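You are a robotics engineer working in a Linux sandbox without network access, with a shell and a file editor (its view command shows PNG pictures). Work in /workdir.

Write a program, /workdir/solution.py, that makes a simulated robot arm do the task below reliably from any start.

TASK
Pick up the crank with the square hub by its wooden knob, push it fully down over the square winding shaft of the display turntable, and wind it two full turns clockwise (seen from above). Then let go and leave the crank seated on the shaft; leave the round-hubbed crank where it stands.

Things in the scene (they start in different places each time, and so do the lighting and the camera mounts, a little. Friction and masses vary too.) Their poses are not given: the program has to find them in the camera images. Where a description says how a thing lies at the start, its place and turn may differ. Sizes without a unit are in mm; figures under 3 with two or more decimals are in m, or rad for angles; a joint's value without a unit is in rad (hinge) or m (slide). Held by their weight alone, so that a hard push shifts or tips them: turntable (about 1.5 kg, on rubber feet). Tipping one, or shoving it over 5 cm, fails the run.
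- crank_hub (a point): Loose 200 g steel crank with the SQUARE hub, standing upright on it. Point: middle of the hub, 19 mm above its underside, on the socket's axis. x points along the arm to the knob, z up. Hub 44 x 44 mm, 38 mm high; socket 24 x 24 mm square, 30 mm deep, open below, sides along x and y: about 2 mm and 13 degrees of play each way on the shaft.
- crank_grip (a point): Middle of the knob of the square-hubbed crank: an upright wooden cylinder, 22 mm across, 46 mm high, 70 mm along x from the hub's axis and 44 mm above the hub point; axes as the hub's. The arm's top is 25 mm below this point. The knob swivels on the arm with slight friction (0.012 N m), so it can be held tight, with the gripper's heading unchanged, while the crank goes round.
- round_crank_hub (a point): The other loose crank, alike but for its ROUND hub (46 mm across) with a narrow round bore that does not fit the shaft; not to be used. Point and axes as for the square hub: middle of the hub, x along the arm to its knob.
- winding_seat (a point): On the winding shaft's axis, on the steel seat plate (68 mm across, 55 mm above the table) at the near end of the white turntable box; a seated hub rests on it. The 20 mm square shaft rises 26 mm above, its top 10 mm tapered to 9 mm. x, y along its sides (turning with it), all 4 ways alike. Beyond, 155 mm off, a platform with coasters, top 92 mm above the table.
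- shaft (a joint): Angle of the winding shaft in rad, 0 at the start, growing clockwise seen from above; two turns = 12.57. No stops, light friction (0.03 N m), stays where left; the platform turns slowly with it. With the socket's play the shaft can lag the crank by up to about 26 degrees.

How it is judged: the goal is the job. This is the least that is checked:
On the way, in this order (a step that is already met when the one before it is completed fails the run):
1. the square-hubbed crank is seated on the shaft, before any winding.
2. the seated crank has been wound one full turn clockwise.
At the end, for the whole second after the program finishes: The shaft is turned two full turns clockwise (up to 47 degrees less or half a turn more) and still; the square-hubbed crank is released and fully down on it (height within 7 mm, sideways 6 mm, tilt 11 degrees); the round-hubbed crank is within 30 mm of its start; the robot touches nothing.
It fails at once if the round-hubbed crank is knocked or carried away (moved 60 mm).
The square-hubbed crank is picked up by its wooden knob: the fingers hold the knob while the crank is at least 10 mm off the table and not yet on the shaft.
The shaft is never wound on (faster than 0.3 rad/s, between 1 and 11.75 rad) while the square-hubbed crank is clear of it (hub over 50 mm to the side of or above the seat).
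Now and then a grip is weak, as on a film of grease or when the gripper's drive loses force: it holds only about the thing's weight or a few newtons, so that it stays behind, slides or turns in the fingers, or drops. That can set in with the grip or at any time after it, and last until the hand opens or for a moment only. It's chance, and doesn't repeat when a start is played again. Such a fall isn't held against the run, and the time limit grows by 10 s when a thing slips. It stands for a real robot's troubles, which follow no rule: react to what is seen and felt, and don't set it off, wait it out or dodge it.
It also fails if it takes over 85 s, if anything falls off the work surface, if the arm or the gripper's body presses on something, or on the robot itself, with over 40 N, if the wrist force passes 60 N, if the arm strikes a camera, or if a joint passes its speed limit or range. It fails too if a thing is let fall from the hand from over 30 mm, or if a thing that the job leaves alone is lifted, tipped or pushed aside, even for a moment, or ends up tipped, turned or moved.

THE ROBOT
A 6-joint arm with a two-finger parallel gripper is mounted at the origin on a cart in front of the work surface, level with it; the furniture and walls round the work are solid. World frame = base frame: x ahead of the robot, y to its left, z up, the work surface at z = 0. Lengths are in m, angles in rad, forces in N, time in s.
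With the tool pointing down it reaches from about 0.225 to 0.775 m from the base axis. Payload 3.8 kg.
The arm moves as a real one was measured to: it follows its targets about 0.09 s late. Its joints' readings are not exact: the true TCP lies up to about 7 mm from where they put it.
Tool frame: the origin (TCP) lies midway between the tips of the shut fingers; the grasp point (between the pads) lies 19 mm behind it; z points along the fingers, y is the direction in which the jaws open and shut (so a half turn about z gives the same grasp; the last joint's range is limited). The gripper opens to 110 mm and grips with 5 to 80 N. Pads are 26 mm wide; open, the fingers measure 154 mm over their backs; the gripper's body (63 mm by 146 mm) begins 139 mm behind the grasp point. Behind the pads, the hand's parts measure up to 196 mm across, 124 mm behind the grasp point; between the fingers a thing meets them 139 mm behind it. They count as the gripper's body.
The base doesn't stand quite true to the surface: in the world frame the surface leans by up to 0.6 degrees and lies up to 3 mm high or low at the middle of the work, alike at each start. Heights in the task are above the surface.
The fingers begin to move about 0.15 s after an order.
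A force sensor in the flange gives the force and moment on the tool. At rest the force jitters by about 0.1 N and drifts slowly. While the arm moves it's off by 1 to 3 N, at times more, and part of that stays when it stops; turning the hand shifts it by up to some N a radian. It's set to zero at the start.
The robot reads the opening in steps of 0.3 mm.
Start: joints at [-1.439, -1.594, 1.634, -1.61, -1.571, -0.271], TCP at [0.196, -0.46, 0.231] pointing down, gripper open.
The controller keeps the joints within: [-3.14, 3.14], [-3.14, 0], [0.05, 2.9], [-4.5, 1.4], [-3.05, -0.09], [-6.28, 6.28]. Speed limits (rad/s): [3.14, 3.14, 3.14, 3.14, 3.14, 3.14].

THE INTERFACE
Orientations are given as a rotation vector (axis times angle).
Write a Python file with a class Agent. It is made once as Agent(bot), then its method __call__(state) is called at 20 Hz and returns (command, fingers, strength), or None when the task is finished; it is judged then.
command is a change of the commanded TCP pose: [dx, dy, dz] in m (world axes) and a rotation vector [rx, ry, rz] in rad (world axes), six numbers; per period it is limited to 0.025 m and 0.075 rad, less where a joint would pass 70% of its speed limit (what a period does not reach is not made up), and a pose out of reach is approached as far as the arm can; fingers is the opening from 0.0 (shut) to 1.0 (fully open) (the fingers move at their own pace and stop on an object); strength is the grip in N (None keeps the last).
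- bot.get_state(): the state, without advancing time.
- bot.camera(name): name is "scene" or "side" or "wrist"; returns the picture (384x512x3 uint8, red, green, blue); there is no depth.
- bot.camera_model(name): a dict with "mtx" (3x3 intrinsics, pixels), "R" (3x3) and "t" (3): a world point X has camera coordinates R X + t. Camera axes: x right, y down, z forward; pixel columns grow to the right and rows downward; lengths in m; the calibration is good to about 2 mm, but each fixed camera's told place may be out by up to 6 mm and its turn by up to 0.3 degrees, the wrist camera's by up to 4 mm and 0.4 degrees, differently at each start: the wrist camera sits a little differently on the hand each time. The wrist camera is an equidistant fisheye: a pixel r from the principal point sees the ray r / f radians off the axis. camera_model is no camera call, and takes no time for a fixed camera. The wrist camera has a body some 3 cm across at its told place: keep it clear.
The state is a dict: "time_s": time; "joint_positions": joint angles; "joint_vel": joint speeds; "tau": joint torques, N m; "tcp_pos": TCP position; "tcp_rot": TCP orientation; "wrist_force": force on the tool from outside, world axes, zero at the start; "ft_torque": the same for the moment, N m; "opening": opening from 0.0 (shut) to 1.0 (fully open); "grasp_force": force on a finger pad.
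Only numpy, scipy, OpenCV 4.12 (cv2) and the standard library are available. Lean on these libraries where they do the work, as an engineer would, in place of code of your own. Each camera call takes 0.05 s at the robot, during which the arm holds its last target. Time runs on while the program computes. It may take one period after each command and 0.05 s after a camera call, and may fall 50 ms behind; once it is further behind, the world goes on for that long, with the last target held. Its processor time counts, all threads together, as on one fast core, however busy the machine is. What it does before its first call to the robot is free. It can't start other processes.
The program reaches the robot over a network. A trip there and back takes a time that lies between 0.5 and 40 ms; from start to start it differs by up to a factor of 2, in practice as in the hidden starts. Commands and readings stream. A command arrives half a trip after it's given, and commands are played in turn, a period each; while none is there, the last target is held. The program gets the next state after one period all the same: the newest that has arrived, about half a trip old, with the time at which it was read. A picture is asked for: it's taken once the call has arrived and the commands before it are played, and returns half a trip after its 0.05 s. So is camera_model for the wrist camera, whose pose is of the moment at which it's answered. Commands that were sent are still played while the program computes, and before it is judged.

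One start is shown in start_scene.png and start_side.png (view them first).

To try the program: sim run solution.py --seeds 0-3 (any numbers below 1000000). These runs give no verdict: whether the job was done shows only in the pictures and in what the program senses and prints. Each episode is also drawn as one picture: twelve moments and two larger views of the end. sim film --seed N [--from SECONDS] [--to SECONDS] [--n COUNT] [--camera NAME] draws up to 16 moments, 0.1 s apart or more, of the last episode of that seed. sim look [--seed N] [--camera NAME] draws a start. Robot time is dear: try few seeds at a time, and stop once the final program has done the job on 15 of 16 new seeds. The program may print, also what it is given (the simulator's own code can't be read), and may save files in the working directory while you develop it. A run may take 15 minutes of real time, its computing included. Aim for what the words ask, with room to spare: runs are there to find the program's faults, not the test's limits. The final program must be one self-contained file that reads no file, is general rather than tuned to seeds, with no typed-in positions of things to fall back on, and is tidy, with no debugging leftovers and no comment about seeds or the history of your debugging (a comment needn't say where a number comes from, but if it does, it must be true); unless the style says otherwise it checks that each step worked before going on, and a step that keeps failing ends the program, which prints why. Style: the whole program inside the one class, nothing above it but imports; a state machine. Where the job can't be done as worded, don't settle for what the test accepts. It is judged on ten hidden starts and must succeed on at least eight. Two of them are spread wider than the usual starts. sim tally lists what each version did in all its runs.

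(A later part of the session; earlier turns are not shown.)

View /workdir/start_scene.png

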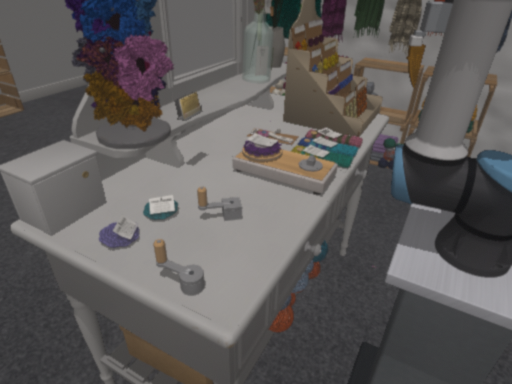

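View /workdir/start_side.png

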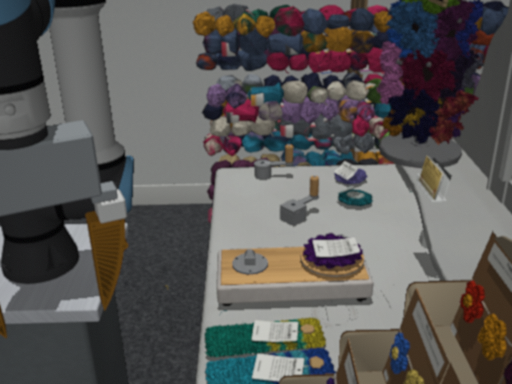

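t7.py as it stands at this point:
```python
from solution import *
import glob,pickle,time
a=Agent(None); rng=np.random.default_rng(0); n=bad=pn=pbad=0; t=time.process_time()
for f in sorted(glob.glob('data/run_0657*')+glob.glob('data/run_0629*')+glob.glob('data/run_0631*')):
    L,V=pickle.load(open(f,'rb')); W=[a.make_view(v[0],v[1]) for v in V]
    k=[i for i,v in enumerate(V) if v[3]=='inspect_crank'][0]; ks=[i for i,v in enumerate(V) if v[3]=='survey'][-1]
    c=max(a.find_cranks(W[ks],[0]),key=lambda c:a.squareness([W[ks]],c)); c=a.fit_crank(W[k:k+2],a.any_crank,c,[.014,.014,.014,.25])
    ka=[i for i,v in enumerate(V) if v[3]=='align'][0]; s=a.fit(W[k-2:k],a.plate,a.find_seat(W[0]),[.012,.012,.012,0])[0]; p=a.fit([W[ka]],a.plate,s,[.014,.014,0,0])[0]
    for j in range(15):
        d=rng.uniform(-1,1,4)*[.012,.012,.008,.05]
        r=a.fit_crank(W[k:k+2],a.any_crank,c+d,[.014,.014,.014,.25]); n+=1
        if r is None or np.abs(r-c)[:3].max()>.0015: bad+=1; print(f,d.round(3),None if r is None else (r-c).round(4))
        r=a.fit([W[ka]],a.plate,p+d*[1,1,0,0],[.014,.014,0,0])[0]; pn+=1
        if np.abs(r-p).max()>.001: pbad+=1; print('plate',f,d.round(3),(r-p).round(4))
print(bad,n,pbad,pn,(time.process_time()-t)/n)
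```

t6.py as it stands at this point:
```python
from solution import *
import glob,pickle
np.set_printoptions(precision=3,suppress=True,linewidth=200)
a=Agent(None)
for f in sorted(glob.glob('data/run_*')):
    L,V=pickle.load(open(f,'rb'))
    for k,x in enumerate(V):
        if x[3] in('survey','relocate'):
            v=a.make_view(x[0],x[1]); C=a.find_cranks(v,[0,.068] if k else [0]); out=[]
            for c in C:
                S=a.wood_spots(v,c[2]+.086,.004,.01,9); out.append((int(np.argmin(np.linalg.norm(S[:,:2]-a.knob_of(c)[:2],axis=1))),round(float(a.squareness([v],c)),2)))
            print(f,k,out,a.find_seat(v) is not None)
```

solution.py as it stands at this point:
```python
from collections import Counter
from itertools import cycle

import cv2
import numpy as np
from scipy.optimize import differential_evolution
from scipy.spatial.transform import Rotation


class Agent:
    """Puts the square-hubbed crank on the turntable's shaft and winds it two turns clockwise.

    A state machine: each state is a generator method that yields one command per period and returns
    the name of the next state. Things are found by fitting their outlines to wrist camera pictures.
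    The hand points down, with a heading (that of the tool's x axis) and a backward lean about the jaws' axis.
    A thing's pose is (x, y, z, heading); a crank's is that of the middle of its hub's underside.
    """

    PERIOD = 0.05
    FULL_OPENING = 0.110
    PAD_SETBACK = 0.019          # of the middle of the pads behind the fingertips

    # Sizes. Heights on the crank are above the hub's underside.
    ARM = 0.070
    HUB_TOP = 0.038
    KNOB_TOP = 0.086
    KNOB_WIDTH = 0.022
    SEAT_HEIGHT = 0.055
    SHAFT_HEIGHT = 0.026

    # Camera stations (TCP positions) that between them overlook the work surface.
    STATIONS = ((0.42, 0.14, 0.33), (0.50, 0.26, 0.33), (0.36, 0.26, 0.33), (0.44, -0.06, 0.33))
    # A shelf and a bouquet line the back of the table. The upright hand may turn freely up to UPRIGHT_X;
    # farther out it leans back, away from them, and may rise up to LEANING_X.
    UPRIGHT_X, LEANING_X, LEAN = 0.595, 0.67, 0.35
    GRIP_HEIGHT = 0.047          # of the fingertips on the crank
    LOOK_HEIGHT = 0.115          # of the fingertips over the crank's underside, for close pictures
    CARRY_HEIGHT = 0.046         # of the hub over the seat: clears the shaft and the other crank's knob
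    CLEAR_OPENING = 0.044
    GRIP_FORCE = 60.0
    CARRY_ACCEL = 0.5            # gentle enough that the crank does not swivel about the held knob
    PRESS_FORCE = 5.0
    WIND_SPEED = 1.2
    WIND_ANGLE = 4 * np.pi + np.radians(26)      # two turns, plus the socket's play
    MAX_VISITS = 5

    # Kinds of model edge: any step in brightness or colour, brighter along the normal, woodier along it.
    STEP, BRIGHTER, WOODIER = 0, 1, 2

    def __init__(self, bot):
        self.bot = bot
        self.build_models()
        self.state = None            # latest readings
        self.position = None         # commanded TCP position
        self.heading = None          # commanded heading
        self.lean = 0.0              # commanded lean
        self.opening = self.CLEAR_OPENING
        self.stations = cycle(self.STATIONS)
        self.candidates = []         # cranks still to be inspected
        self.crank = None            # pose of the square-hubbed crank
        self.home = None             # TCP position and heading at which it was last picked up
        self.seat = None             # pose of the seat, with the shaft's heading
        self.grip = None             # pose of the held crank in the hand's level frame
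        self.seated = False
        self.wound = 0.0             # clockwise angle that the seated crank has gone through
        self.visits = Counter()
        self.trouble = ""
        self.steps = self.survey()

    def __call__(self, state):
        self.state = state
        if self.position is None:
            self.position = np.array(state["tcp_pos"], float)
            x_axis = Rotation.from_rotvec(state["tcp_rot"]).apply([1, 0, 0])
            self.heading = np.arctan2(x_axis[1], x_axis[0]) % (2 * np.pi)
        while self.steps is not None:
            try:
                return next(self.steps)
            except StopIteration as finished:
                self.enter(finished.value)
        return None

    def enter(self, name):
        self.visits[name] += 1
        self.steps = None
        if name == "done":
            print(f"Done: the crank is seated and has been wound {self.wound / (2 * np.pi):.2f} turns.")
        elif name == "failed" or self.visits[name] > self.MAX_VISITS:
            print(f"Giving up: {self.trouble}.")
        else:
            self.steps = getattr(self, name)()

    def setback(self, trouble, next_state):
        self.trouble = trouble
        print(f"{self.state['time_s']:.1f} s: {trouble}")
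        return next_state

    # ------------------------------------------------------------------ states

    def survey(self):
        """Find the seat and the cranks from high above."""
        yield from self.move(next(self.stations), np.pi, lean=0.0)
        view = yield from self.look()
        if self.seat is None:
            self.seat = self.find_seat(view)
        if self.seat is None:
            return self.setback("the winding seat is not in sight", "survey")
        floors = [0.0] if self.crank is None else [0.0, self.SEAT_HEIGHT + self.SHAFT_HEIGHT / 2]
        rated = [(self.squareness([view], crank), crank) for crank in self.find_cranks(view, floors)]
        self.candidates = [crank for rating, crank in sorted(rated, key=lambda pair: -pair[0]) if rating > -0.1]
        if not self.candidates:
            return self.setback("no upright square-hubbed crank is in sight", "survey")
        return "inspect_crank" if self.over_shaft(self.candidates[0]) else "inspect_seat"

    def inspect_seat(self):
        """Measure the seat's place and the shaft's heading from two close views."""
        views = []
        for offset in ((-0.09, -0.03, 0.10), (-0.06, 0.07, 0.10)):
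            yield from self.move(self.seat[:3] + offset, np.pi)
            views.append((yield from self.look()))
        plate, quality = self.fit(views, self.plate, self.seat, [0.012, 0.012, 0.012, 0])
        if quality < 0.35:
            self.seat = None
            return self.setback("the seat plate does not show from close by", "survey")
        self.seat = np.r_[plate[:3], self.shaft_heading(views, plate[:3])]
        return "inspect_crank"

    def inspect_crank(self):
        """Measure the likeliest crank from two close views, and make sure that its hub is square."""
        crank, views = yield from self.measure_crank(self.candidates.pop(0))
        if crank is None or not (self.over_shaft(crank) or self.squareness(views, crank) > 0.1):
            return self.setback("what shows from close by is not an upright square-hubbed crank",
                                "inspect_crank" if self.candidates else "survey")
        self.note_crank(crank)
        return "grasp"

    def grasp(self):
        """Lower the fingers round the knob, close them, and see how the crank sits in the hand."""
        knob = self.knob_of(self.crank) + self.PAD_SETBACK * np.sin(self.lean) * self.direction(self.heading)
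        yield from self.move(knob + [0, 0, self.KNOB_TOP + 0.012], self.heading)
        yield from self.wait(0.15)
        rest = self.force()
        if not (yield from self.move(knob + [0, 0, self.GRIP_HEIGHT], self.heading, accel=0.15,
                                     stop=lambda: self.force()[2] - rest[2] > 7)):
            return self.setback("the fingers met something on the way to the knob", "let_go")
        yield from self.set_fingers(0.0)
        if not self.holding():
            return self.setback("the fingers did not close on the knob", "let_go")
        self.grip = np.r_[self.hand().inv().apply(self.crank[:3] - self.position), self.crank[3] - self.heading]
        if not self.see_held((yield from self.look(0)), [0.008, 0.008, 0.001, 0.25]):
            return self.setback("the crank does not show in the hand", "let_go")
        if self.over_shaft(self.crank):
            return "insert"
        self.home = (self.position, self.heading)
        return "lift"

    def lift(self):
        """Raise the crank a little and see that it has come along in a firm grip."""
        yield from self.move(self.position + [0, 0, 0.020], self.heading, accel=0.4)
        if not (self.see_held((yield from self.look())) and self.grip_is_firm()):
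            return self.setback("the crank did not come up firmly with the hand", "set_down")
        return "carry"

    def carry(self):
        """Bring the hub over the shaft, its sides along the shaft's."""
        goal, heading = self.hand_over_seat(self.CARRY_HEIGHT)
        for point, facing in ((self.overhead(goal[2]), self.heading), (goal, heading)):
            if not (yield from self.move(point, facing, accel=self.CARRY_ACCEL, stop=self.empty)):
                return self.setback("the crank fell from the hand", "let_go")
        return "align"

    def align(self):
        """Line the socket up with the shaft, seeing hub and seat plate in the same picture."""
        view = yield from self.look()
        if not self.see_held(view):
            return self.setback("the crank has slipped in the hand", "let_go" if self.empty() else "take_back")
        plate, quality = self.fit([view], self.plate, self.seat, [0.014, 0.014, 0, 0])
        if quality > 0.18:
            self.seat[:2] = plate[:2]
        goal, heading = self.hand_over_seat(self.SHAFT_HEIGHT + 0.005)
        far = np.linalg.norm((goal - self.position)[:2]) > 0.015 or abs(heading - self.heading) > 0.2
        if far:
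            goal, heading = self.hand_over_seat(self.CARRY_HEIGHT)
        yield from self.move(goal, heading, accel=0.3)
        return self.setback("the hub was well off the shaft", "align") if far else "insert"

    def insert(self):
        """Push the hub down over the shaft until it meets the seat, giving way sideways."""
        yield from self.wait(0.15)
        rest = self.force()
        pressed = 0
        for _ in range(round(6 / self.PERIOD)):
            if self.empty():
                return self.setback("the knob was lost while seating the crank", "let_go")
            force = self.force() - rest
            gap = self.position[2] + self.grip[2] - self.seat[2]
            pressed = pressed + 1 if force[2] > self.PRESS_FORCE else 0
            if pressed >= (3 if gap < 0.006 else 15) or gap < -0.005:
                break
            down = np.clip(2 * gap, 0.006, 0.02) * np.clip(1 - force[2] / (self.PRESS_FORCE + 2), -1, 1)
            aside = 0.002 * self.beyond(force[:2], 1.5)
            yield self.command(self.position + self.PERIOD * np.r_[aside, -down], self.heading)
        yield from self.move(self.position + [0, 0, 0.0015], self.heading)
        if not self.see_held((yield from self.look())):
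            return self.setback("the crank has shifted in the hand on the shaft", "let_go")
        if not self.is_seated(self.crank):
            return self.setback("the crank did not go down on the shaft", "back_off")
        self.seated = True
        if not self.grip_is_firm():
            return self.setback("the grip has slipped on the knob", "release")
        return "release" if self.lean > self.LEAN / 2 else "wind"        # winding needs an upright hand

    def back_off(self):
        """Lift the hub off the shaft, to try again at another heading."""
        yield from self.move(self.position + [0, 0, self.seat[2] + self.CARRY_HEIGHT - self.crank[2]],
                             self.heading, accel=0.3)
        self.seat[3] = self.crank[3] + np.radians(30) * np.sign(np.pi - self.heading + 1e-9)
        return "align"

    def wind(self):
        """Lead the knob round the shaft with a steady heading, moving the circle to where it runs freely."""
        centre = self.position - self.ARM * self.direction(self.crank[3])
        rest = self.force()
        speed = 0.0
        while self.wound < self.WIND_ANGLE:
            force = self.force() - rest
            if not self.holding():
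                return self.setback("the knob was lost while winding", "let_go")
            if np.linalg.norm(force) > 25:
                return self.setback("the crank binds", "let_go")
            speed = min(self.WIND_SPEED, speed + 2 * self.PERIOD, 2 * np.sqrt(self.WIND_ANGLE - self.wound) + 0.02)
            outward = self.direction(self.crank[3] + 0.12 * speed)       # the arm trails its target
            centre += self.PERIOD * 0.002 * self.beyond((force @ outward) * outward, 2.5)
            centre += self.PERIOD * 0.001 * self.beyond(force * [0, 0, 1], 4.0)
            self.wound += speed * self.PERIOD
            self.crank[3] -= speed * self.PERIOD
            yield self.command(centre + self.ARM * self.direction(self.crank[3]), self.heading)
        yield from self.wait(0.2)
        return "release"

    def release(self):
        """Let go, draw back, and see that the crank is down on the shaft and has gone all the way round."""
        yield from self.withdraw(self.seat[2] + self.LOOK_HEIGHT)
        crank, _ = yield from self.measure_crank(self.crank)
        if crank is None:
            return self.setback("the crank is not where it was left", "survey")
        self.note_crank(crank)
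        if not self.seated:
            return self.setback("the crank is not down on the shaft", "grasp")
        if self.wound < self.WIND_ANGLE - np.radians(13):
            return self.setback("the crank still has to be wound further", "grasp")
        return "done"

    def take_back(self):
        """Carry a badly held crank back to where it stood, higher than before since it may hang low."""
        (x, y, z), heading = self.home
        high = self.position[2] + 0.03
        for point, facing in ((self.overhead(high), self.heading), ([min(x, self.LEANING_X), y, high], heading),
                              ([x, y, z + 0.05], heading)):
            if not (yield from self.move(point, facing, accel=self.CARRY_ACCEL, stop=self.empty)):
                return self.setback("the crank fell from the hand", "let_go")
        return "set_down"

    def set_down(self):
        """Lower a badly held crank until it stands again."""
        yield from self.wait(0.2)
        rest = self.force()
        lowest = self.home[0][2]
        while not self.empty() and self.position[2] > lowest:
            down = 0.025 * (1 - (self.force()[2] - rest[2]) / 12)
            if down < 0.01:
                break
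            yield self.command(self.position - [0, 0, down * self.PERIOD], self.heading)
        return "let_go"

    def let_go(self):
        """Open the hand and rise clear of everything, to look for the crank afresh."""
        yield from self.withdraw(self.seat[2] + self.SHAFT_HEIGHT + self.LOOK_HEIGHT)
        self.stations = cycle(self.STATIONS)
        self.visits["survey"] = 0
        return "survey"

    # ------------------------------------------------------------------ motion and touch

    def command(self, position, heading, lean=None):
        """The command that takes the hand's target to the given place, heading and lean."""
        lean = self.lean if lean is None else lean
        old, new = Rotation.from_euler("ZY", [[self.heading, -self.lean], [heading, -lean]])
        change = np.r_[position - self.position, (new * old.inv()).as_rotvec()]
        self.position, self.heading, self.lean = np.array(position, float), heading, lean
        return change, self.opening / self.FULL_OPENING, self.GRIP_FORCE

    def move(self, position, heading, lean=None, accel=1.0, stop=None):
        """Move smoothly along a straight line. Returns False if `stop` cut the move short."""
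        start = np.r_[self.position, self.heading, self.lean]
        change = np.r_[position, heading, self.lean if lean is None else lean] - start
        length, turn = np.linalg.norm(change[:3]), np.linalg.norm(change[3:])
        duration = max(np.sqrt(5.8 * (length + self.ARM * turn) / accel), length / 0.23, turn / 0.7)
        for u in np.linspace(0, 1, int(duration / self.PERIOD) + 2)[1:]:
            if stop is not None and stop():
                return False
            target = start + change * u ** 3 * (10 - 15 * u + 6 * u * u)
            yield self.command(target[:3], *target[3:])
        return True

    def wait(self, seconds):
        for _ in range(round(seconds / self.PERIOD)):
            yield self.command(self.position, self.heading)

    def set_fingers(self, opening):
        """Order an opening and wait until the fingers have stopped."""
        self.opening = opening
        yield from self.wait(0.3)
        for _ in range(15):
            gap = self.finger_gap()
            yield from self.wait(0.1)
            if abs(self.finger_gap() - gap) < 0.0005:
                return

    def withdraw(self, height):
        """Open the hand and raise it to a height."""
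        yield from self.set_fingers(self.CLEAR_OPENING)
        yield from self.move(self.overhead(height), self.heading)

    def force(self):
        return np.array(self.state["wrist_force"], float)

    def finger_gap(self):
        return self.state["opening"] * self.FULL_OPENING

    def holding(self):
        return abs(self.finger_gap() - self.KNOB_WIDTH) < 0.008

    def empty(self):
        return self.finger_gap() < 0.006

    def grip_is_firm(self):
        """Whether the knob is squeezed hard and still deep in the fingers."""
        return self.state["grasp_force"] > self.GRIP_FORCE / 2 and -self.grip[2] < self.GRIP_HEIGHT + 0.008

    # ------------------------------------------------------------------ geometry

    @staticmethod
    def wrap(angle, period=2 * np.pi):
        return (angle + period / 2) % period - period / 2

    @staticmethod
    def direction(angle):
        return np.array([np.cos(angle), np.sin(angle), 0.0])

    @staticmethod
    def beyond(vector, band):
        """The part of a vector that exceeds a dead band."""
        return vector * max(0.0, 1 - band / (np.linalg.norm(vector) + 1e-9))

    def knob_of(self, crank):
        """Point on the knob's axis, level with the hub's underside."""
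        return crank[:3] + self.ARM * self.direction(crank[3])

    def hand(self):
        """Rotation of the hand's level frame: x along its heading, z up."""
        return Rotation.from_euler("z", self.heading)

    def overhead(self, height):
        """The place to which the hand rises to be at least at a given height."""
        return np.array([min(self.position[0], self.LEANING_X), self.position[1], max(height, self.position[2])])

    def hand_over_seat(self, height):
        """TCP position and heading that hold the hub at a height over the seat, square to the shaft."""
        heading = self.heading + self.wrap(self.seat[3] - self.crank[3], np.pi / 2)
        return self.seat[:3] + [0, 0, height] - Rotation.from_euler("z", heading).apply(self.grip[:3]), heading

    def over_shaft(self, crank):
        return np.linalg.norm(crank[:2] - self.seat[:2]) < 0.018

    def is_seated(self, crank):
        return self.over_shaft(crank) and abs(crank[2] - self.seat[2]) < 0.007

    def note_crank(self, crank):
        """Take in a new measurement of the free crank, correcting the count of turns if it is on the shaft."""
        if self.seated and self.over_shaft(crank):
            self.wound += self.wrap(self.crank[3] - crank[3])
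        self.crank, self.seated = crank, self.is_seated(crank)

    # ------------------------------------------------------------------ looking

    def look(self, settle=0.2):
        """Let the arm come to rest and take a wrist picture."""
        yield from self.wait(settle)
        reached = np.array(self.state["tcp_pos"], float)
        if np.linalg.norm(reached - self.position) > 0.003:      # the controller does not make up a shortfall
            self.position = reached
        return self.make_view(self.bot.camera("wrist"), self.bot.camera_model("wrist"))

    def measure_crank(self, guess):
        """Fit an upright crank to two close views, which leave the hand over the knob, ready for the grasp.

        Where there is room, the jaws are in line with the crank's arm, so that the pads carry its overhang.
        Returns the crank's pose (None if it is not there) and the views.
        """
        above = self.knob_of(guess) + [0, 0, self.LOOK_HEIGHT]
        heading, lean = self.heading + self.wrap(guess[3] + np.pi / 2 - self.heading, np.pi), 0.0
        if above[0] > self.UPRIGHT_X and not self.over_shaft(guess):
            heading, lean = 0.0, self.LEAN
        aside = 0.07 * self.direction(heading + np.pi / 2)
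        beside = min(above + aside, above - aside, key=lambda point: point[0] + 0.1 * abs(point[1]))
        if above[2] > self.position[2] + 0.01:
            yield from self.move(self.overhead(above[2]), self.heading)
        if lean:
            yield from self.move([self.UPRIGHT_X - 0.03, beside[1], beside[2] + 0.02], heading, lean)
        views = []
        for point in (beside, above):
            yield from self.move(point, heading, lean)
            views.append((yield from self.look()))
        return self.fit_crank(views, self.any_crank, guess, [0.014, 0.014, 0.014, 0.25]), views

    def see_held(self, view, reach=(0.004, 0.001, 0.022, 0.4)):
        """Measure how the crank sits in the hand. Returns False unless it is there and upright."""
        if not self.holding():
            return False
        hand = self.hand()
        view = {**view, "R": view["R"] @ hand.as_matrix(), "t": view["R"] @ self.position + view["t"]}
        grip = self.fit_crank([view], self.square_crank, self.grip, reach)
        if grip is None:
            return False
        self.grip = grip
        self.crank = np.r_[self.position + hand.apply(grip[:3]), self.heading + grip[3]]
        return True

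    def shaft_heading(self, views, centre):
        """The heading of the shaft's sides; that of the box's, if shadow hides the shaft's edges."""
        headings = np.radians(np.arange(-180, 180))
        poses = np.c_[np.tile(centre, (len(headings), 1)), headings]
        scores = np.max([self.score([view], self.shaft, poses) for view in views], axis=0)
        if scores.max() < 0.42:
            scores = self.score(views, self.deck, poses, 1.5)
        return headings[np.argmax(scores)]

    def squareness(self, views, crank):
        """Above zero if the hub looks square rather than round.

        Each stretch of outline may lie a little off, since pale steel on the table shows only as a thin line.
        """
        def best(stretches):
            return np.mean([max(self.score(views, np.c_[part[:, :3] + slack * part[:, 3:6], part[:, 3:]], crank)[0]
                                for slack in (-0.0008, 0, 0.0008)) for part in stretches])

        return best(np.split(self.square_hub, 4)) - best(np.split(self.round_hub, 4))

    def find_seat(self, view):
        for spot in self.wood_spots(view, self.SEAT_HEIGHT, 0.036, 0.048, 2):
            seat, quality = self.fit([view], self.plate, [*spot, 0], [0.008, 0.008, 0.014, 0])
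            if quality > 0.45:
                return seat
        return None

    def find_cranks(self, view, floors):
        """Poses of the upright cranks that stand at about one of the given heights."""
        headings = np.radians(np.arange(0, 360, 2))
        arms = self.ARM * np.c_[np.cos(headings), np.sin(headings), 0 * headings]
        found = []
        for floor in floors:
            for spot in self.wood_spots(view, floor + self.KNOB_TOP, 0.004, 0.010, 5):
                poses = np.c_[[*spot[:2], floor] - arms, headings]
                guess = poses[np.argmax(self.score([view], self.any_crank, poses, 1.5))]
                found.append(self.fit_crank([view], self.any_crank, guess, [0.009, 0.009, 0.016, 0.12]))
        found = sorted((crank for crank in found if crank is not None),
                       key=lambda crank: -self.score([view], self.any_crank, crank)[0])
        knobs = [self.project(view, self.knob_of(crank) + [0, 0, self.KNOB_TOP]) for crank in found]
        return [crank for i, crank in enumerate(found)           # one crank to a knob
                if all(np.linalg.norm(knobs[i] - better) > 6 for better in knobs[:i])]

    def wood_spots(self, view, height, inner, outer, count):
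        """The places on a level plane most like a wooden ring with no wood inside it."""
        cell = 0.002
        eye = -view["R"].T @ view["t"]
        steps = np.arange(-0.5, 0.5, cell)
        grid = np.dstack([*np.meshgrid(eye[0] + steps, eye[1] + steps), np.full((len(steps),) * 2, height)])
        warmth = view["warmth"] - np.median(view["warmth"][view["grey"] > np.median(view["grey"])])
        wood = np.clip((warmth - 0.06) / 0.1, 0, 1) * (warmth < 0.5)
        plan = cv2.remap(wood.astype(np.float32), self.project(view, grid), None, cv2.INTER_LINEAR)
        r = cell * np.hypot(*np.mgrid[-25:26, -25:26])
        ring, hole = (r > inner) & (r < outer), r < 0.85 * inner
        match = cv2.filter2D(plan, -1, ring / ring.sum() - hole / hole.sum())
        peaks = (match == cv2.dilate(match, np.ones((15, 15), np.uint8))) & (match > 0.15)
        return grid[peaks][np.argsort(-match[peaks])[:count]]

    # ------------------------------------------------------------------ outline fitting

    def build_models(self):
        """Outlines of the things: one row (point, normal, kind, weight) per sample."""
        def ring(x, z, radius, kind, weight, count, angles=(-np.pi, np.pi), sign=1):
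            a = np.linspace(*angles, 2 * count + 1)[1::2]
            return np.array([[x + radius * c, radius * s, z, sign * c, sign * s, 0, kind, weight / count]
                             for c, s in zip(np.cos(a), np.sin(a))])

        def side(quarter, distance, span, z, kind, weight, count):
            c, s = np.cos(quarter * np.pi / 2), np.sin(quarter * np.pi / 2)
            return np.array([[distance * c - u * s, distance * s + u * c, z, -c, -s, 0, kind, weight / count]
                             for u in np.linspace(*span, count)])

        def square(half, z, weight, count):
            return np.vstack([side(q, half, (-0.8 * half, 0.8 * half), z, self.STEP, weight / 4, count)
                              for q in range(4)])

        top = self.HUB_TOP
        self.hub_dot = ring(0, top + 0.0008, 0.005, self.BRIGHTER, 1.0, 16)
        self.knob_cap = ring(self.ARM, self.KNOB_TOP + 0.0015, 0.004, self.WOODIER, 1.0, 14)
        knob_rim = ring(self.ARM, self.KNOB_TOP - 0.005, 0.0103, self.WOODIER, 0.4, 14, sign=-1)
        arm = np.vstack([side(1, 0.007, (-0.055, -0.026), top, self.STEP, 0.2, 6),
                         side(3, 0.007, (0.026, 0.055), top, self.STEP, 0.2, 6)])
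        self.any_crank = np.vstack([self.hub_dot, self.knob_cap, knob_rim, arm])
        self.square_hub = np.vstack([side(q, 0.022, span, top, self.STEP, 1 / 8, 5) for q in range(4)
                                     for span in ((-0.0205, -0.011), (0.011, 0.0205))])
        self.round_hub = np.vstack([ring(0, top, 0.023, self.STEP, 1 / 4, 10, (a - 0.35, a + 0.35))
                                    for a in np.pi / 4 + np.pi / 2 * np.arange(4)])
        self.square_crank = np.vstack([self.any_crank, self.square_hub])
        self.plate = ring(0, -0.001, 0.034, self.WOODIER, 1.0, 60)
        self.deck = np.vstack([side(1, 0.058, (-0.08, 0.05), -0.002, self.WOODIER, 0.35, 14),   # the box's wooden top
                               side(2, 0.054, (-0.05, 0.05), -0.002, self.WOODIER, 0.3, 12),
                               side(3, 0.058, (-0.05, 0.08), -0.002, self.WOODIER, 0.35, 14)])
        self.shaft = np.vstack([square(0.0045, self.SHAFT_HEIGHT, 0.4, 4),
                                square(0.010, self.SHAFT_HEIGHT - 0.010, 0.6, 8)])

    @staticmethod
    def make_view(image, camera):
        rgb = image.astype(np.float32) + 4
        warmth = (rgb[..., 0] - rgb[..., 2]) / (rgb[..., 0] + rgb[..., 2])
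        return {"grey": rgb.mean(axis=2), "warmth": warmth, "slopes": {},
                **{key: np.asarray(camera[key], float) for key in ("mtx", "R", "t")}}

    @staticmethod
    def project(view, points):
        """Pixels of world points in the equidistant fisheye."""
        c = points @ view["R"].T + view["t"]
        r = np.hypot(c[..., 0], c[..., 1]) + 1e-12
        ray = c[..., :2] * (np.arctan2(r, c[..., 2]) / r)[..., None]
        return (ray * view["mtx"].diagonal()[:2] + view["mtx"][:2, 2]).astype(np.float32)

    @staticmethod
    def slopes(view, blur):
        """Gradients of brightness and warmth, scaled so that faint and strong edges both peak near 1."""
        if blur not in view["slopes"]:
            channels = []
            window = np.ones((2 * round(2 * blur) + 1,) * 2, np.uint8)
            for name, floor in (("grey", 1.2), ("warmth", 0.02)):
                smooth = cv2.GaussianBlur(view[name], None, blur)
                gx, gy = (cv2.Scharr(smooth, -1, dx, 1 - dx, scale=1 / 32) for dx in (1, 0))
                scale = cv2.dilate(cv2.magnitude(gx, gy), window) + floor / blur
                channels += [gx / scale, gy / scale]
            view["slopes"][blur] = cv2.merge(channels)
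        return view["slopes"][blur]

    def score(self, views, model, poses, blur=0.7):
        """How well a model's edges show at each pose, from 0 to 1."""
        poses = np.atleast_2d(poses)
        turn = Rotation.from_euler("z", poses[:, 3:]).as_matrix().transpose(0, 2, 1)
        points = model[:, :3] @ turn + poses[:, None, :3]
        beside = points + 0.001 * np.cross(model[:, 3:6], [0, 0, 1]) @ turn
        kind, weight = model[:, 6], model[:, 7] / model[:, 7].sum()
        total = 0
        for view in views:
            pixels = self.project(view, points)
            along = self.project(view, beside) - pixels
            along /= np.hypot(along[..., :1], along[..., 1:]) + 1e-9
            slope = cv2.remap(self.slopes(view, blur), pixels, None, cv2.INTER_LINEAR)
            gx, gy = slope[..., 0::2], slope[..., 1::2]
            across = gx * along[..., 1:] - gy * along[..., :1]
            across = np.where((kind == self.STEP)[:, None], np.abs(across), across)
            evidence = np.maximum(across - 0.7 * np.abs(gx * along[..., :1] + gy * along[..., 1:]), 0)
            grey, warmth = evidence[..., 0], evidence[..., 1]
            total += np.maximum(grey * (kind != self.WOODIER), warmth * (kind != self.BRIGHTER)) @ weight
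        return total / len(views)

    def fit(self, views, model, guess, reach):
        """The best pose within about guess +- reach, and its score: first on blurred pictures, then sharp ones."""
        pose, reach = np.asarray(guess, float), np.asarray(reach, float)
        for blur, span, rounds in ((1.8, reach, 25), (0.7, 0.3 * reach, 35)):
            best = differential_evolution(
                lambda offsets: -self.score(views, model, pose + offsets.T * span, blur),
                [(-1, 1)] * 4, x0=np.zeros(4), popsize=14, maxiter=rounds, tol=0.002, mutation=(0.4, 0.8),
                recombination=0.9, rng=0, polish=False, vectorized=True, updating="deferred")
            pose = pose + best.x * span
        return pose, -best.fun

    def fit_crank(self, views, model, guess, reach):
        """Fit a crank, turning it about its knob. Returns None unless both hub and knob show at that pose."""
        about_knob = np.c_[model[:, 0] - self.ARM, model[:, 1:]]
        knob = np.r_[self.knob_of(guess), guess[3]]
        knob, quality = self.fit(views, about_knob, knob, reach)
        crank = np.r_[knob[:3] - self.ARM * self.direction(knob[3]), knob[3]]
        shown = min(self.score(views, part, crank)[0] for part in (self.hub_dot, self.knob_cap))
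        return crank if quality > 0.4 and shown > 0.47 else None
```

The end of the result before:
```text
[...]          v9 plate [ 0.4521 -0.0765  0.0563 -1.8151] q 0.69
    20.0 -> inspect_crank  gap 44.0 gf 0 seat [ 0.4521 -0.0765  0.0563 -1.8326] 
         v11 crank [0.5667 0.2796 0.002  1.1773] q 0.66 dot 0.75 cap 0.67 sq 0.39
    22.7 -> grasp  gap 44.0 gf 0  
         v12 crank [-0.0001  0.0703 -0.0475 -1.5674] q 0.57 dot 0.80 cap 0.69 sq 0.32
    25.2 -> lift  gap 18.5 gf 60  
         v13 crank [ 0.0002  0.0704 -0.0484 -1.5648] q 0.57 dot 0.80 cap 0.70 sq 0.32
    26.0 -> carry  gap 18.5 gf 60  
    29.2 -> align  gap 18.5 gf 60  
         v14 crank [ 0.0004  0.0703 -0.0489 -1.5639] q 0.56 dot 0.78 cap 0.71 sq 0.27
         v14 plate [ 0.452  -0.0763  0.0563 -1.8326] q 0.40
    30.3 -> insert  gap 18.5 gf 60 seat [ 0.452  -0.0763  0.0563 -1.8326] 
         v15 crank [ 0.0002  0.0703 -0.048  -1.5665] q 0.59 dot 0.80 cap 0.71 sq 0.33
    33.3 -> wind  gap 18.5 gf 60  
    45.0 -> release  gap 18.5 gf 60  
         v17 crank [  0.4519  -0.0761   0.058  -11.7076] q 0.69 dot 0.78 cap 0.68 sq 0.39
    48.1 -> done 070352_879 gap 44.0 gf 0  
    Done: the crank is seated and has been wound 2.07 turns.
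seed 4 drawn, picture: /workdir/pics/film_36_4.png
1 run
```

```bash
cd /workdir; python3 - <<'E'
s=open('solution.py').read()
def rep(a,b):
    global s
    assert s.count(a)==1,a
    s=s.replace(a,b)
rep("for blur, span, rounds in ((1.8, reach, 25), (0.7, 0.3 * reach, 35)):","for blur, span, crowd in ((2.2, reach, 28), (0.7, 0.3 * reach, 14)):")
rep("popsize=14, maxiter=rounds","popsize=crowd, maxiter=35")
rep("        self.seat[3] = self.crank[3] + np.radians(30) * np.sign(np.pi - self.heading + 1e-9)","        self.seat[3] = self.crank[3] + np.radians(30)")
rep("MAX_VISITS = 5","MAX_VISITS = 6               # of any one state")
open('solution.py','w').write(s)
E
python3 t7.py; python3 t6.py | awk '{print $2,$3,$4,$5,$6,$7}' | tr '\n' ';'; echo; awk 'length>120' solution.py; cat solution.py
```

```text
0 165 0 165 0.2379658390545455
0 [(0, -0.38), (1, 0.34)] True;0 [(1, -0.5), (0, 0.35)] True;0 [(0, -0.47), (1, 0.36)] True;0 [(1, 0.43), (1, -0.44)] True;0 [(0, -0.48), (0, 0.39)] True;0 [(1, -0.45), (0, 0.36)] True;0 [(1, -0.51), (0, 0.39)] True;0 [(1, 0.29), (0, -0.34)] True;0 [(0, -0.43), (0, 0.3)] True;0 [(0, -0.45), (1, 0.38)] True;0 [(0, -0.47), (1, 0.36)] True;7 [(1, -0.47), (0, 0.3)] True;0 [(1, -0.45), (0, 0.36)] True;7 [(0, 0.39), (1, -0.42)] True;0 [(1, 0.43), (1, -0.44)] True;7 [(0, 0.48), (1, -0.36)] True;0 [(0, -0.48), (0, 0.39)] True;7 [(1, -0.49), (0, 0.4)] False;0 [(1, 0.29), (0, -0.34)] True;7 [(0, -0.32)] True  ;0 [(1, 0.43), (1, -0.44)] True;7 [] True   ;0 [(0, -0.48), (0, 0.39)] True;7 [(1, 0.28), (0, -0.44)] True;0 [(0, -0.47), (1, 0.36)] True;7 [(0, 0.3), (1, -0.47)] True;0 [(1, -0.56), (1, 0.38)] True;7 [(1, -0.58), (0, 0.44)] True;0 [(1, -0.5), (0, 0.27)] True;9 [(1, -0.49), (0, 0.48)] True;10 [(1, -0.38), (0, 0.39)] False;11 [(1, -0.34), (0, 0.41)] True;12 [(0, 0.46), (3, -0.49)] True;0 [(1, 0.39), (1, -0.54)] True;0 [(0, -0.47), (1, 0.36)] True;0 [(1, -0.51), (0, 0.34)] True;8 [(1, -0.51), (0, 0.49)] True;0 [(0, -0.48)] True  ;1 [(1, 0.46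), (0, -0.54)] True;0 [(1, -0.5), (0, 0.36)] True;0 [(0, 0.25), (1, -0.58)] True;0 [(1, -0.5), (0, 0.36)] True;8 [(1, -0.5), (0, 0.36)] True;0 [(0, -0.47), (1, 0.36)] True;7 [(1, -0.47), (1, 0.38)] True;
from collections import Counter
from itertools import cycle

import cv2
import numpy as np
from scipy.optimize import differential_evolution
from scipy.spatial.transform import Rotation


class Agent:
    """Puts the square-hubbed crank on the turntable's shaft and winds it two turns clockwise.

    A state machine: each state is a generator method that yields one command per period and returns
    the name of the next state. Things are found by fitting their outlines to wrist camera pictures.
    The hand points down, with a heading (that of the tool's x axis) and a backward lean about the jaws' axis.
    A thing's pose is (x, y, z, heading); a crank's is that of the middle of its hub's underside.
    """

    PERIOD = 0.05
    FULL_OPENING = 0.110
    PAD_SETBACK = 0.019          # of the middle of the pads behind the fingertips

    # Sizes. Heights on the crank are above the hub's underside.
    ARM = 0.070
    HUB_TOP = 0.038
    KNOB_TOP = 0.086
    KNOB_WIDTH = 0.022
    SEAT_HEIGHT = 0.055
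    SHAFT_HEIGHT = 0.026

    # Camera stations (TCP positions) that between them overlook the work surface.
    STATIONS = ((0.42, 0.14, 0.33), (0.50, 0.26, 0.33), (0.36, 0.26, 0.33), (0.44, -0.06, 0.33))
    # A shelf and a bouquet line the back of the table. The upright hand may turn freely up to UPRIGHT_X;
    # farther out it leans back, away from them, and may rise up to LEANING_X.
    UPRIGHT_X, LEANING_X, LEAN = 0.595, 0.67, 0.35
    GRIP_HEIGHT = 0.047          # of the fingertips on the crank
    LOOK_HEIGHT = 0.115          # of the fingertips over the crank's underside, for close pictures
    CARRY_HEIGHT = 0.046         # of the hub over the seat: clears the shaft and the other crank's knob
    CLEAR_OPENING = 0.044
    GRIP_FORCE = 60.0
    CARRY_ACCEL = 0.5            # gentle enough that the crank does not swivel about the held knob
    PRESS_FORCE = 5.0
    WIND_SPEED = 1.2
    WIND_ANGLE = 4 * np.pi + np.radians(26)      # two turns, plus the socket's play
    MAX_VISITS = 6               # of any one state

    # Kinds of model edge: any step in brightness or colour, brighter along the normal, woodier along it.
    STEP, BRIGHTER, WOODIER = 0, 1, 2

    def __init__(self, bot):
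        self.bot = bot
        self.build_models()
        self.state = None            # latest readings
        self.position = None         # commanded TCP position
        self.heading = None          # commanded heading
        self.lean = 0.0              # commanded lean
        self.opening = self.CLEAR_OPENING
        self.stations = cycle(self.STATIONS)
        self.candidates = []         # cranks still to be inspected
        self.crank = None            # pose of the square-hubbed crank
        self.home = None             # TCP position and heading at which it was last picked up
        self.seat = None             # pose of the seat, with the shaft's heading
        self.grip = None             # pose of the held crank in the hand's level frame
        self.seated = False
        self.wound = 0.0             # clockwise angle that the seated crank has gone through
        self.visits = Counter()
        self.trouble = ""
        self.steps = self.survey()

    def __call__(self, state):
        self.state = state
        if self.position is None:
            self.position = np.array(state["tcp_pos"], float)
            x_axis = Rotation.from_rotvec(state["tcp_rot"]).apply([1, 0, 0])
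            self.heading = np.arctan2(x_axis[1], x_axis[0]) % (2 * np.pi)
        while self.steps is not None:
            try:
                return next(self.steps)
            except StopIteration as finished:
                self.enter(finished.value)
        return None

    def enter(self, name):
        self.visits[name] += 1
        self.steps = None
        if name == "done":
            print(f"Done: the crank is seated and has been wound {self.wound / (2 * np.pi):.2f} turns.")
        elif name == "failed" or self.visits[name] > self.MAX_VISITS:
            print(f"Giving up: {self.trouble}.")
        else:
            self.steps = getattr(self, name)()

    def setback(self, trouble, next_state):
        self.trouble = trouble
        print(f"{self.state['time_s']:.1f} s: {trouble}")
        return next_state

    # ------------------------------------------------------------------ states

    def survey(self):
        """Find the seat and the cranks from high above."""
        yield from self.move(next(self.stations), np.pi, lean=0.0)
        view = yield from self.look()
        if self.seat is None:
            self.seat = self.find_seat(view)
        if self.seat is None:
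            return self.setback("the winding seat is not in sight", "survey")
        floors = [0.0] if self.crank is None else [0.0, self.SEAT_HEIGHT + self.SHAFT_HEIGHT / 2]
        rated = [(self.squareness([view], crank), crank) for crank in self.find_cranks(view, floors)]
        self.candidates = [crank for rating, crank in sorted(rated, key=lambda pair: -pair[0]) if rating > -0.1]
        if not self.candidates:
            return self.setback("no upright square-hubbed crank is in sight", "survey")
        return "inspect_crank" if self.over_shaft(self.candidates[0]) else "inspect_seat"

    def inspect_seat(self):
        """Measure the seat's place and the shaft's heading from two close views."""
        views = []
        for offset in ((-0.09, -0.03, 0.10), (-0.06, 0.07, 0.10)):
            yield from self.move(self.seat[:3] + offset, np.pi)
            views.append((yield from self.look()))
        plate, quality = self.fit(views, self.plate, self.seat, [0.012, 0.012, 0.012, 0])
        if quality < 0.35:
            self.seat = None
            return self.setback("the seat plate does not show from close by", "survey")
        self.seat = np.r_[plate[:3], self.shaft_heading(views, plate[:3])]
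        return "inspect_crank"

    def inspect_crank(self):
        """Measure the likeliest crank from two close views, and make sure that its hub is square."""
        crank, views = yield from self.measure_crank(self.candidates.pop(0))
        if crank is None or not (self.over_shaft(crank) or self.squareness(views, crank) > 0.1):
            return self.setback("what shows from close by is not an upright square-hubbed crank",
                                "inspect_crank" if self.candidates else "survey")
        self.note_crank(crank)
        return "grasp"

    def grasp(self):
        """Lower the fingers round the knob, close them, and see how the crank sits in the hand."""
        knob = self.knob_of(self.crank) + self.PAD_SETBACK * np.sin(self.lean) * self.direction(self.heading)
        yield from self.move(knob + [0, 0, self.KNOB_TOP + 0.012], self.heading)
        yield from self.wait(0.15)
        rest = self.force()
        if not (yield from self.move(knob + [0, 0, self.GRIP_HEIGHT], self.heading, accel=0.15,
                                     stop=lambda: self.force()[2] - rest[2] > 7)):
            return self.setback("the fingers met something on the way to the knob", "let_go")
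        yield from self.set_fingers(0.0)
        if not self.holding():
            return self.setback("the fingers did not close on the knob", "let_go")
        self.grip = np.r_[self.hand().inv().apply(self.crank[:3] - self.position), self.crank[3] - self.heading]
        if not self.see_held((yield from self.look(0)), [0.008, 0.008, 0.001, 0.25]):
            return self.setback("the crank does not show in the hand", "let_go")
        if self.over_shaft(self.crank):
            return "insert"
        self.home = (self.position, self.heading)
        return "lift"

    def lift(self):
        """Raise the crank a little and see that it has come along in a firm grip."""
        yield from self.move(self.position + [0, 0, 0.020], self.heading, accel=0.4)
        if not (self.see_held((yield from self.look())) and self.grip_is_firm()):
            return self.setback("the crank did not come up firmly with the hand", "set_down")
        return "carry"

    def carry(self):
        """Bring the hub over the shaft, its sides along the shaft's."""
        goal, heading = self.hand_over_seat(self.CARRY_HEIGHT)
        for point, facing in ((self.overhead(goal[2]), self.heading), (goal, heading)):
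            if not (yield from self.move(point, facing, accel=self.CARRY_ACCEL, stop=self.empty)):
                return self.setback("the crank fell from the hand", "let_go")
        return "align"

    def align(self):
        """Line the socket up with the shaft, seeing hub and seat plate in the same picture."""
        view = yield from self.look()
        if not self.see_held(view):
            return self.setback("the crank has slipped in the hand", "let_go" if self.empty() else "take_back")
        plate, quality = self.fit([view], self.plate, self.seat, [0.014, 0.014, 0, 0])
        if quality > 0.18:
            self.seat[:2] = plate[:2]
        goal, heading = self.hand_over_seat(self.SHAFT_HEIGHT + 0.005)
        far = np.linalg.norm((goal - self.position)[:2]) > 0.015 or abs(heading - self.heading) > 0.2
        if far:
            goal, heading = self.hand_over_seat(self.CARRY_HEIGHT)
        yield from self.move(goal, heading, accel=0.3)
        return self.setback("the hub was well off the shaft", "align") if far else "insert"

    def insert(self):
        """Push the hub down over the shaft until it meets the seat, giving way sideways."""
        yield from self.wait(0.15)
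        rest = self.force()
        pressed = 0
        for _ in range(round(6 / self.PERIOD)):
            if self.empty():
                return self.setback("the knob was lost while seating the crank", "let_go")
            force = self.force() - rest
            gap = self.position[2] + self.grip[2] - self.seat[2]
            pressed = pressed + 1 if force[2] > self.PRESS_FORCE else 0
            if pressed >= (3 if gap < 0.006 else 15) or gap < -0.005:
                break
            down = np.clip(2 * gap, 0.006, 0.02) * np.clip(1 - force[2] / (self.PRESS_FORCE + 2), -1, 1)
            aside = 0.002 * self.beyond(force[:2], 1.5)
            yield self.command(self.position + self.PERIOD * np.r_[aside, -down], self.heading)
        yield from self.move(self.position + [0, 0, 0.0015], self.heading)
        if not self.see_held((yield from self.look())):
            return self.setback("the crank has shifted in the hand on the shaft", "let_go")
        if not self.is_seated(self.crank):
            return self.setback("the crank did not go down on the shaft", "back_off")
        self.seated = True
        if not self.grip_is_firm():
            return self.setback("the grip has slipped on the knob", "release")
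        return "release" if self.lean > self.LEAN / 2 else "wind"        # winding needs an upright hand

    def back_off(self):
        """Lift the hub off the shaft, to try again at another heading."""
        yield from self.move(self.position + [0, 0, self.seat[2] + self.CARRY_HEIGHT - self.crank[2]],
                             self.heading, accel=0.3)
        self.seat[3] = self.crank[3] + np.radians(30)
        return "align"

    def wind(self):
        """Lead the knob round the shaft with a steady heading, moving the circle to where it runs freely."""
        centre = self.position - self.ARM * self.direction(self.crank[3])
        rest = self.force()
        speed = 0.0
        while self.wound < self.WIND_ANGLE:
            force = self.force() - rest
            if not self.holding():
                return self.setback("the knob was lost while winding", "let_go")
            if np.linalg.norm(force) > 25:
                return self.setback("the crank binds", "let_go")
            speed = min(self.WIND_SPEED, speed + 2 * self.PERIOD, 2 * np.sqrt(self.WIND_ANGLE - self.wound) + 0.02)
            outward = self.direction(self.crank[3] + 0.12 * speed)       # the arm trails its target
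            centre += self.PERIOD * 0.002 * self.beyond((force @ outward) * outward, 2.5)
            centre += self.PERIOD * 0.001 * self.beyond(force * [0, 0, 1], 4.0)
            self.wound += speed * self.PERIOD
            self.crank[3] -= speed * self.PERIOD
            yield self.command(centre + self.ARM * self.direction(self.crank[3]), self.heading)
        yield from self.wait(0.2)
        return "release"

    def release(self):
        """Let go, draw back, and see that the crank is down on the shaft and has gone all the way round."""
        yield from self.withdraw(self.seat[2] + self.LOOK_HEIGHT)
        crank, _ = yield from self.measure_crank(self.crank)
        if crank is None:
            return self.setback("the crank is not where it was left", "survey")
        self.note_crank(crank)
        if not self.seated:
            return self.setback("the crank is not down on the shaft", "grasp")
        if self.wound < self.WIND_ANGLE - np.radians(13):
            return self.setback("the crank still has to be wound further", "grasp")
        return "done"

    def take_back(self):
        """Carry a badly held crank back to where it stood, higher than before since it may hang low."""
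        (x, y, z), heading = self.home
        high = self.position[2] + 0.03
        for point, facing in ((self.overhead(high), self.heading), ([min(x, self.LEANING_X), y, high], heading),
                              ([x, y, z + 0.05], heading)):
            if not (yield from self.move(point, facing, accel=self.CARRY_ACCEL, stop=self.empty)):
                return self.setback("the crank fell from the hand", "let_go")
< truncated lines 264-322 >
        """Open the hand and raise it to a height."""
        yield from self.set_fingers(self.CLEAR_OPENING)
        yield from self.move(self.overhead(height), self.heading)

    def force(self):
        return np.array(self.state["wrist_force"], float)

    def finger_gap(self):
        return self.state["opening"] * self.FULL_OPENING

    def holding(self):
        return abs(self.finger_gap() - self.KNOB_WIDTH) < 0.008

    def empty(self):
        return self.finger_gap() < 0.006

    def grip_is_firm(self):
        """Whether the knob is squeezed hard and still deep in the fingers."""
        return self.state["grasp_force"] > self.GRIP_FORCE / 2 and -self.grip[2] < self.GRIP_HEIGHT + 0.008

    # ------------------------------------------------------------------ geometry

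    @staticmethod
    def wrap(angle, period=2 * np.pi):
        return (angle + period / 2) % period - period / 2

    @staticmethod
    def direction(angle):
        return np.array([np.cos(angle), np.sin(angle), 0.0])

    @staticmethod
    def beyond(vector, band):
        """The part of a vector that exceeds a dead band."""
        return vector * max(0.0, 1 - band / (np.linalg.norm(vector) + 1e-9))

    def knob_of(self, crank):
        """Point on the knob's axis, level with the hub's underside."""
        return crank[:3] + self.ARM * self.direction(crank[3])

    def hand(self):
        """Rotation of the hand's level frame: x along its heading, z up."""
        return Rotation.from_euler("z", self.heading)

    def overhead(self, height):
        """The place to which the hand rises to be at least at a given height."""
        return np.array([min(self.position[0], self.LEANING_X), self.position[1], max(height, self.position[2])])

    def hand_over_seat(self, height):
        """TCP position and heading that hold the hub at a height over the seat, square to the shaft."""
        heading = self.heading + self.wrap(self.seat[3] - self.crank[3], np.pi / 2)
        return self.seat[:3] + [0, 0, height] - Rotation.from_euler("z", heading).apply(self.grip[:3]), heading

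    def over_shaft(self, crank):
        return np.linalg.norm(crank[:2] - self.seat[:2]) < 0.018

    def is_seated(self, crank):
        return self.over_shaft(crank) and abs(crank[2] - self.seat[2]) < 0.007

    def note_crank(self, crank):
        """Take in a new measurement of the free crank, correcting the count of turns if it is on the shaft."""
        if self.seated and self.over_shaft(crank):
            self.wound += self.wrap(self.crank[3] - crank[3])
        self.crank, self.seated = crank, self.is_seated(crank)

    # ------------------------------------------------------------------ looking

    def look(self, settle=0.2):
        """Let the arm come to rest and take a wrist picture."""
        yield from self.wait(settle)
        reached = np.array(self.state["tcp_pos"], float)
        if np.linalg.norm(reached - self.position) > 0.003:      # the controller does not make up a shortfall
            self.position = reached
        return self.make_view(self.bot.camera("wrist"), self.bot.camera_model("wrist"))

    def measure_crank(self, guess):
        """Fit an upright crank to two close views, which leave the hand over the knob, ready for the grasp.

        Where there is room, the jaws are in line with the crank's arm, so that the pads carry its overhang.
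        Returns the crank's pose (None if it is not there) and the views.
        """
        above = self.knob_of(guess) + [0, 0, self.LOOK_HEIGHT]
        heading, lean = self.heading + self.wrap(guess[3] + np.pi / 2 - self.heading, np.pi), 0.0
        if above[0] > self.UPRIGHT_X and not self.over_shaft(guess):
            heading, lean = 0.0, self.LEAN
        aside = 0.07 * self.direction(heading + np.pi / 2)
        beside = min(above + aside, above - aside, key=lambda point: point[0] + 0.1 * abs(point[1]))
        if above[2] > self.position[2] + 0.01:
            yield from self.move(self.overhead(above[2]), self.heading)
        if lean:
            yield from self.move([self.UPRIGHT_X - 0.03, beside[1], beside[2] + 0.02], heading, lean)
        views = []
        for point in (beside, above):
            yield from self.move(point, heading, lean)
            views.append((yield from self.look()))
        return self.fit_crank(views, self.any_crank, guess, [0.014, 0.014, 0.014, 0.25]), views

    def see_held(self, view, reach=(0.004, 0.001, 0.022, 0.4)):
        """Measure how the crank sits in the hand. Returns False unless it is there and upright."""
        if not self.holding():
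            return False
        hand = self.hand()
        view = {**view, "R": view["R"] @ hand.as_matrix(), "t": view["R"] @ self.position + view["t"]}
        grip = self.fit_crank([view], self.square_crank, self.grip, reach)
        if grip is None:
            return False
        self.grip = grip
        self.crank = np.r_[self.position + hand.apply(grip[:3]), self.heading + grip[3]]
        return True

    def shaft_heading(self, views, centre):
        """The heading of the shaft's sides; that of the box's, if shadow hides the shaft's edges."""
        headings = np.radians(np.arange(-180, 180))
        poses = np.c_[np.tile(centre, (len(headings), 1)), headings]
        scores = np.max([self.score([view], self.shaft, poses) for view in views], axis=0)
        if scores.max() < 0.42:
            scores = self.score(views, self.deck, poses, 1.5)
        return headings[np.argmax(scores)]

    def squareness(self, views, crank):
        """Above zero if the hub looks square rather than round.

        Each stretch of outline may lie a little off, since pale steel on the table shows only as a thin line.
        """
        def best(stretches):
            return np.mean([max(self.score(views, np.c_[part[:, :3] + slack * part[:, 3:6], part[:, 3:]], crank)[0]
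                                for slack in (-0.0008, 0, 0.0008)) for part in stretches])

        return best(np.split(self.square_hub, 4)) - best(np.split(self.round_hub, 4))

    def find_seat(self, view):
        for spot in self.wood_spots(view, self.SEAT_HEIGHT, 0.036, 0.048, 2):
            seat, quality = self.fit([view], self.plate, [*spot, 0], [0.008, 0.008, 0.014, 0])
            if quality > 0.45:
                return seat
        return None

    def find_cranks(self, view, floors):
        """Poses of the upright cranks that stand at about one of the given heights."""
        headings = np.radians(np.arange(0, 360, 2))
        arms = self.ARM * np.c_[np.cos(headings), np.sin(headings), 0 * headings]
        found = []
        for floor in floors:
            for spot in self.wood_spots(view, floor + self.KNOB_TOP, 0.004, 0.010, 5):
                poses = np.c_[[*spot[:2], floor] - arms, headings]
                guess = poses[np.argmax(self.score([view], self.any_crank, poses, 1.5))]
                found.append(self.fit_crank([view], self.any_crank, guess, [0.009, 0.009, 0.016, 0.12]))
        found = sorted((crank for crank in found if crank is not None),
                       key=lambda crank: -self.score([view], self.any_crank, crank)[0])
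        knobs = [self.project(view, self.knob_of(crank) + [0, 0, self.KNOB_TOP]) for crank in found]
        return [crank for i, crank in enumerate(found)           # one crank to a knob
                if all(np.linalg.norm(knobs[i] - better) > 6 for better in knobs[:i])]

    def wood_spots(self, view, height, inner, outer, count):
        """The places on a level plane most like a wooden ring with no wood inside it."""
        cell = 0.002
        eye = -view["R"].T @ view["t"]
        steps = np.arange(-0.5, 0.5, cell)
        grid = np.dstack([*np.meshgrid(eye[0] + steps, eye[1] + steps), np.full((len(steps),) * 2, height)])
        warmth = view["warmth"] - np.median(view["warmth"][view["grey"] > np.median(view["grey"])])
        wood = np.clip((warmth - 0.06) / 0.1, 0, 1) * (warmth < 0.5)
        plan = cv2.remap(wood.astype(np.float32), self.project(view, grid), None, cv2.INTER_LINEAR)
        r = cell * np.hypot(*np.mgrid[-25:26, -25:26])
        ring, hole = (r > inner) & (r < outer), r < 0.85 * inner
        match = cv2.filter2D(plan, -1, ring / ring.sum() - hole / hole.sum())
        peaks = (match == cv2.dilate(match, np.ones((15, 15), np.uint8))) & (match > 0.15)
        return grid[peaks][np.argsort(-match[peaks])[:count]]

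    # ------------------------------------------------------------------ outline fitting

    def build_models(self):
        """Outlines of the things: one row (point, normal, kind, weight) per sample."""
        def ring(x, z, radius, kind, weight, count, angles=(-np.pi, np.pi), sign=1):
            a = np.linspace(*angles, 2 * count + 1)[1::2]
            return np.array([[x + radius * c, radius * s, z, sign * c, sign * s, 0, kind, weight / count]
                             for c, s in zip(np.cos(a), np.sin(a))])

        def side(quarter, distance, span, z, kind, weight, count):
            c, s = np.cos(quarter * np.pi / 2), np.sin(quarter * np.pi / 2)
            return np.array([[distance * c - u * s, distance * s + u * c, z, -c, -s, 0, kind, weight / count]
                             for u in np.linspace(*span, count)])

        def square(half, z, weight, count):
            return np.vstack([side(q, half, (-0.8 * half, 0.8 * half), z, self.STEP, weight / 4, count)
                              for q in range(4)])

        top = self.HUB_TOP
        self.hub_dot = ring(0, top + 0.0008, 0.005, self.BRIGHTER, 1.0, 16)
        self.knob_cap = ring(self.ARM, self.KNOB_TOP + 0.0015, 0.004, self.WOODIER, 1.0, 14)
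        knob_rim = ring(self.ARM, self.KNOB_TOP - 0.005, 0.0103, self.WOODIER, 0.4, 14, sign=-1)
        arm = np.vstack([side(1, 0.007, (-0.055, -0.026), top, self.STEP, 0.2, 6),
                         side(3, 0.007, (0.026, 0.055), top, self.STEP, 0.2, 6)])
        self.any_crank = np.vstack([self.hub_dot, self.knob_cap, knob_rim, arm])
        self.square_hub = np.vstack([side(q, 0.022, span, top, self.STEP, 1 / 8, 5) for q in range(4)
                                     for span in ((-0.0205, -0.011), (0.011, 0.0205))])
        self.round_hub = np.vstack([ring(0, top, 0.023, self.STEP, 1 / 4, 10, (a - 0.35, a + 0.35))
                                    for a in np.pi / 4 + np.pi / 2 * np.arange(4)])
        self.square_crank = np.vstack([self.any_crank, self.square_hub])
        self.plate = ring(0, -0.001, 0.034, self.WOODIER, 1.0, 60)
        self.deck = np.vstack([side(1, 0.058, (-0.08, 0.05), -0.002, self.WOODIER, 0.35, 14),   # the box's wooden top
                               side(2, 0.054, (-0.05, 0.05), -0.002, self.WOODIER, 0.3, 12),
                               side(3, 0.058, (-0.05, 0.08), -0.002, self.WOODIER, 0.35, 14)])
        self.shaft = np.vstack([square(0.0045, self.SHAFT_HEIGHT, 0.4, 4),
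                                square(0.010, self.SHAFT_HEIGHT - 0.010, 0.6, 8)])

    @staticmethod
    def make_view(image, camera):
        rgb = image.astype(np.float32) + 4
        warmth = (rgb[..., 0] - rgb[..., 2]) / (rgb[..., 0] + rgb[..., 2])
        return {"grey": rgb.mean(axis=2), "warmth": warmth, "slopes": {},
                **{key: np.asarray(camera[key], float) for key in ("mtx", "R", "t")}}

    @staticmethod
    def project(view, points):
        """Pixels of world points in the equidistant fisheye."""
        c = points @ view["R"].T + view["t"]
        r = np.hypot(c[..., 0], c[..., 1]) + 1e-12
        ray = c[..., :2] * (np.arctan2(r, c[..., 2]) / r)[..., None]
        return (ray * view["mtx"].diagonal()[:2] + view["mtx"][:2, 2]).astype(np.float32)

    @staticmethod
    def slopes(view, blur):
        """Gradients of brightness and warmth, scaled so that faint and strong edges both peak near 1."""
        if blur not in view["slopes"]:
            channels = []
            window = np.ones((2 * round(2 * blur) + 1,) * 2, np.uint8)
            for name, floor in (("grey", 1.2), ("warmth", 0.02)):
                smooth = cv2.GaussianBlur(view[name], None, blur)
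                gx, gy = (cv2.Scharr(smooth, -1, dx, 1 - dx, scale=1 / 32) for dx in (1, 0))
                scale = cv2.dilate(cv2.magnitude(gx, gy), window) + floor / blur
                channels += [gx / scale, gy / scale]
            view["slopes"][blur] = cv2.merge(channels)
        return view["slopes"][blur]

    def score(self, views, model, poses, blur=0.7):
        """How well a model's edges show at each pose, from 0 to 1."""
        poses = np.atleast_2d(poses)
        turn = Rotation.from_euler("z", poses[:, 3:]).as_matrix().transpose(0, 2, 1)
        points = model[:, :3] @ turn + poses[:, None, :3]
        beside = points + 0.001 * np.cross(model[:, 3:6], [0, 0, 1]) @ turn
        kind, weight = model[:, 6], model[:, 7] / model[:, 7].sum()
        total = 0
        for view in views:
            pixels = self.project(view, points)
            along = self.project(view, beside) - pixels
            along /= np.hypot(along[..., :1], along[..., 1:]) + 1e-9
            slope = cv2.remap(self.slopes(view, blur), pixels, None, cv2.INTER_LINEAR)
            gx, gy = slope[..., 0::2], slope[..., 1::2]
            across = gx * along[..., 1:] - gy * along[..., :1]
            across = np.where((kind == self.STEP)[:, None], np.abs(across), across)
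            evidence = np.maximum(across - 0.7 * np.abs(gx * along[..., :1] + gy * along[..., 1:]), 0)
            grey, warmth = evidence[..., 0], evidence[..., 1]
            total += np.maximum(grey * (kind != self.WOODIER), warmth * (kind != self.BRIGHTER)) @ weight
        return total / len(views)

    def fit(self, views, model, guess, reach):
        """The best pose within about guess +- reach, and its score: first on blurred pictures, then sharp ones."""
        pose, reach = np.asarray(guess, float), np.asarray(reach, float)
        for blur, span, crowd in ((2.2, reach, 28), (0.7, 0.3 * reach, 14)):
            best = differential_evolution(
                lambda offsets: -self.score(views, model, pose + offsets.T * span, blur),
                [(-1, 1)] * 4, x0=np.zeros(4), popsize=crowd, maxiter=35, tol=0.002, mutation=(0.4, 0.8),
                recombination=0.9, rng=0, polish=False, vectorized=True, updating="deferred")
            pose = pose + best.x * span
        return pose, -best.fun

    def fit_crank(self, views, model, guess, reach):
        """Fit a crank, turning it about its knob. Returns None unless both hub and knob show at that pose."""
        about_knob = np.c_[model[:, 0] - self.ARM, model[:, 1:]]
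        knob = np.r_[self.knob_of(guess), guess[3]]
        knob, quality = self.fit(views, about_knob, knob, reach)
        crank = np.r_[knob[:3] - self.ARM * self.direction(knob[3]), knob[3]]
        shown = min(self.score(views, part, crank)[0] for part in (self.hub_dot, self.knob_cap))
        return crank if quality > 0.4 and shown > 0.47 else None
```

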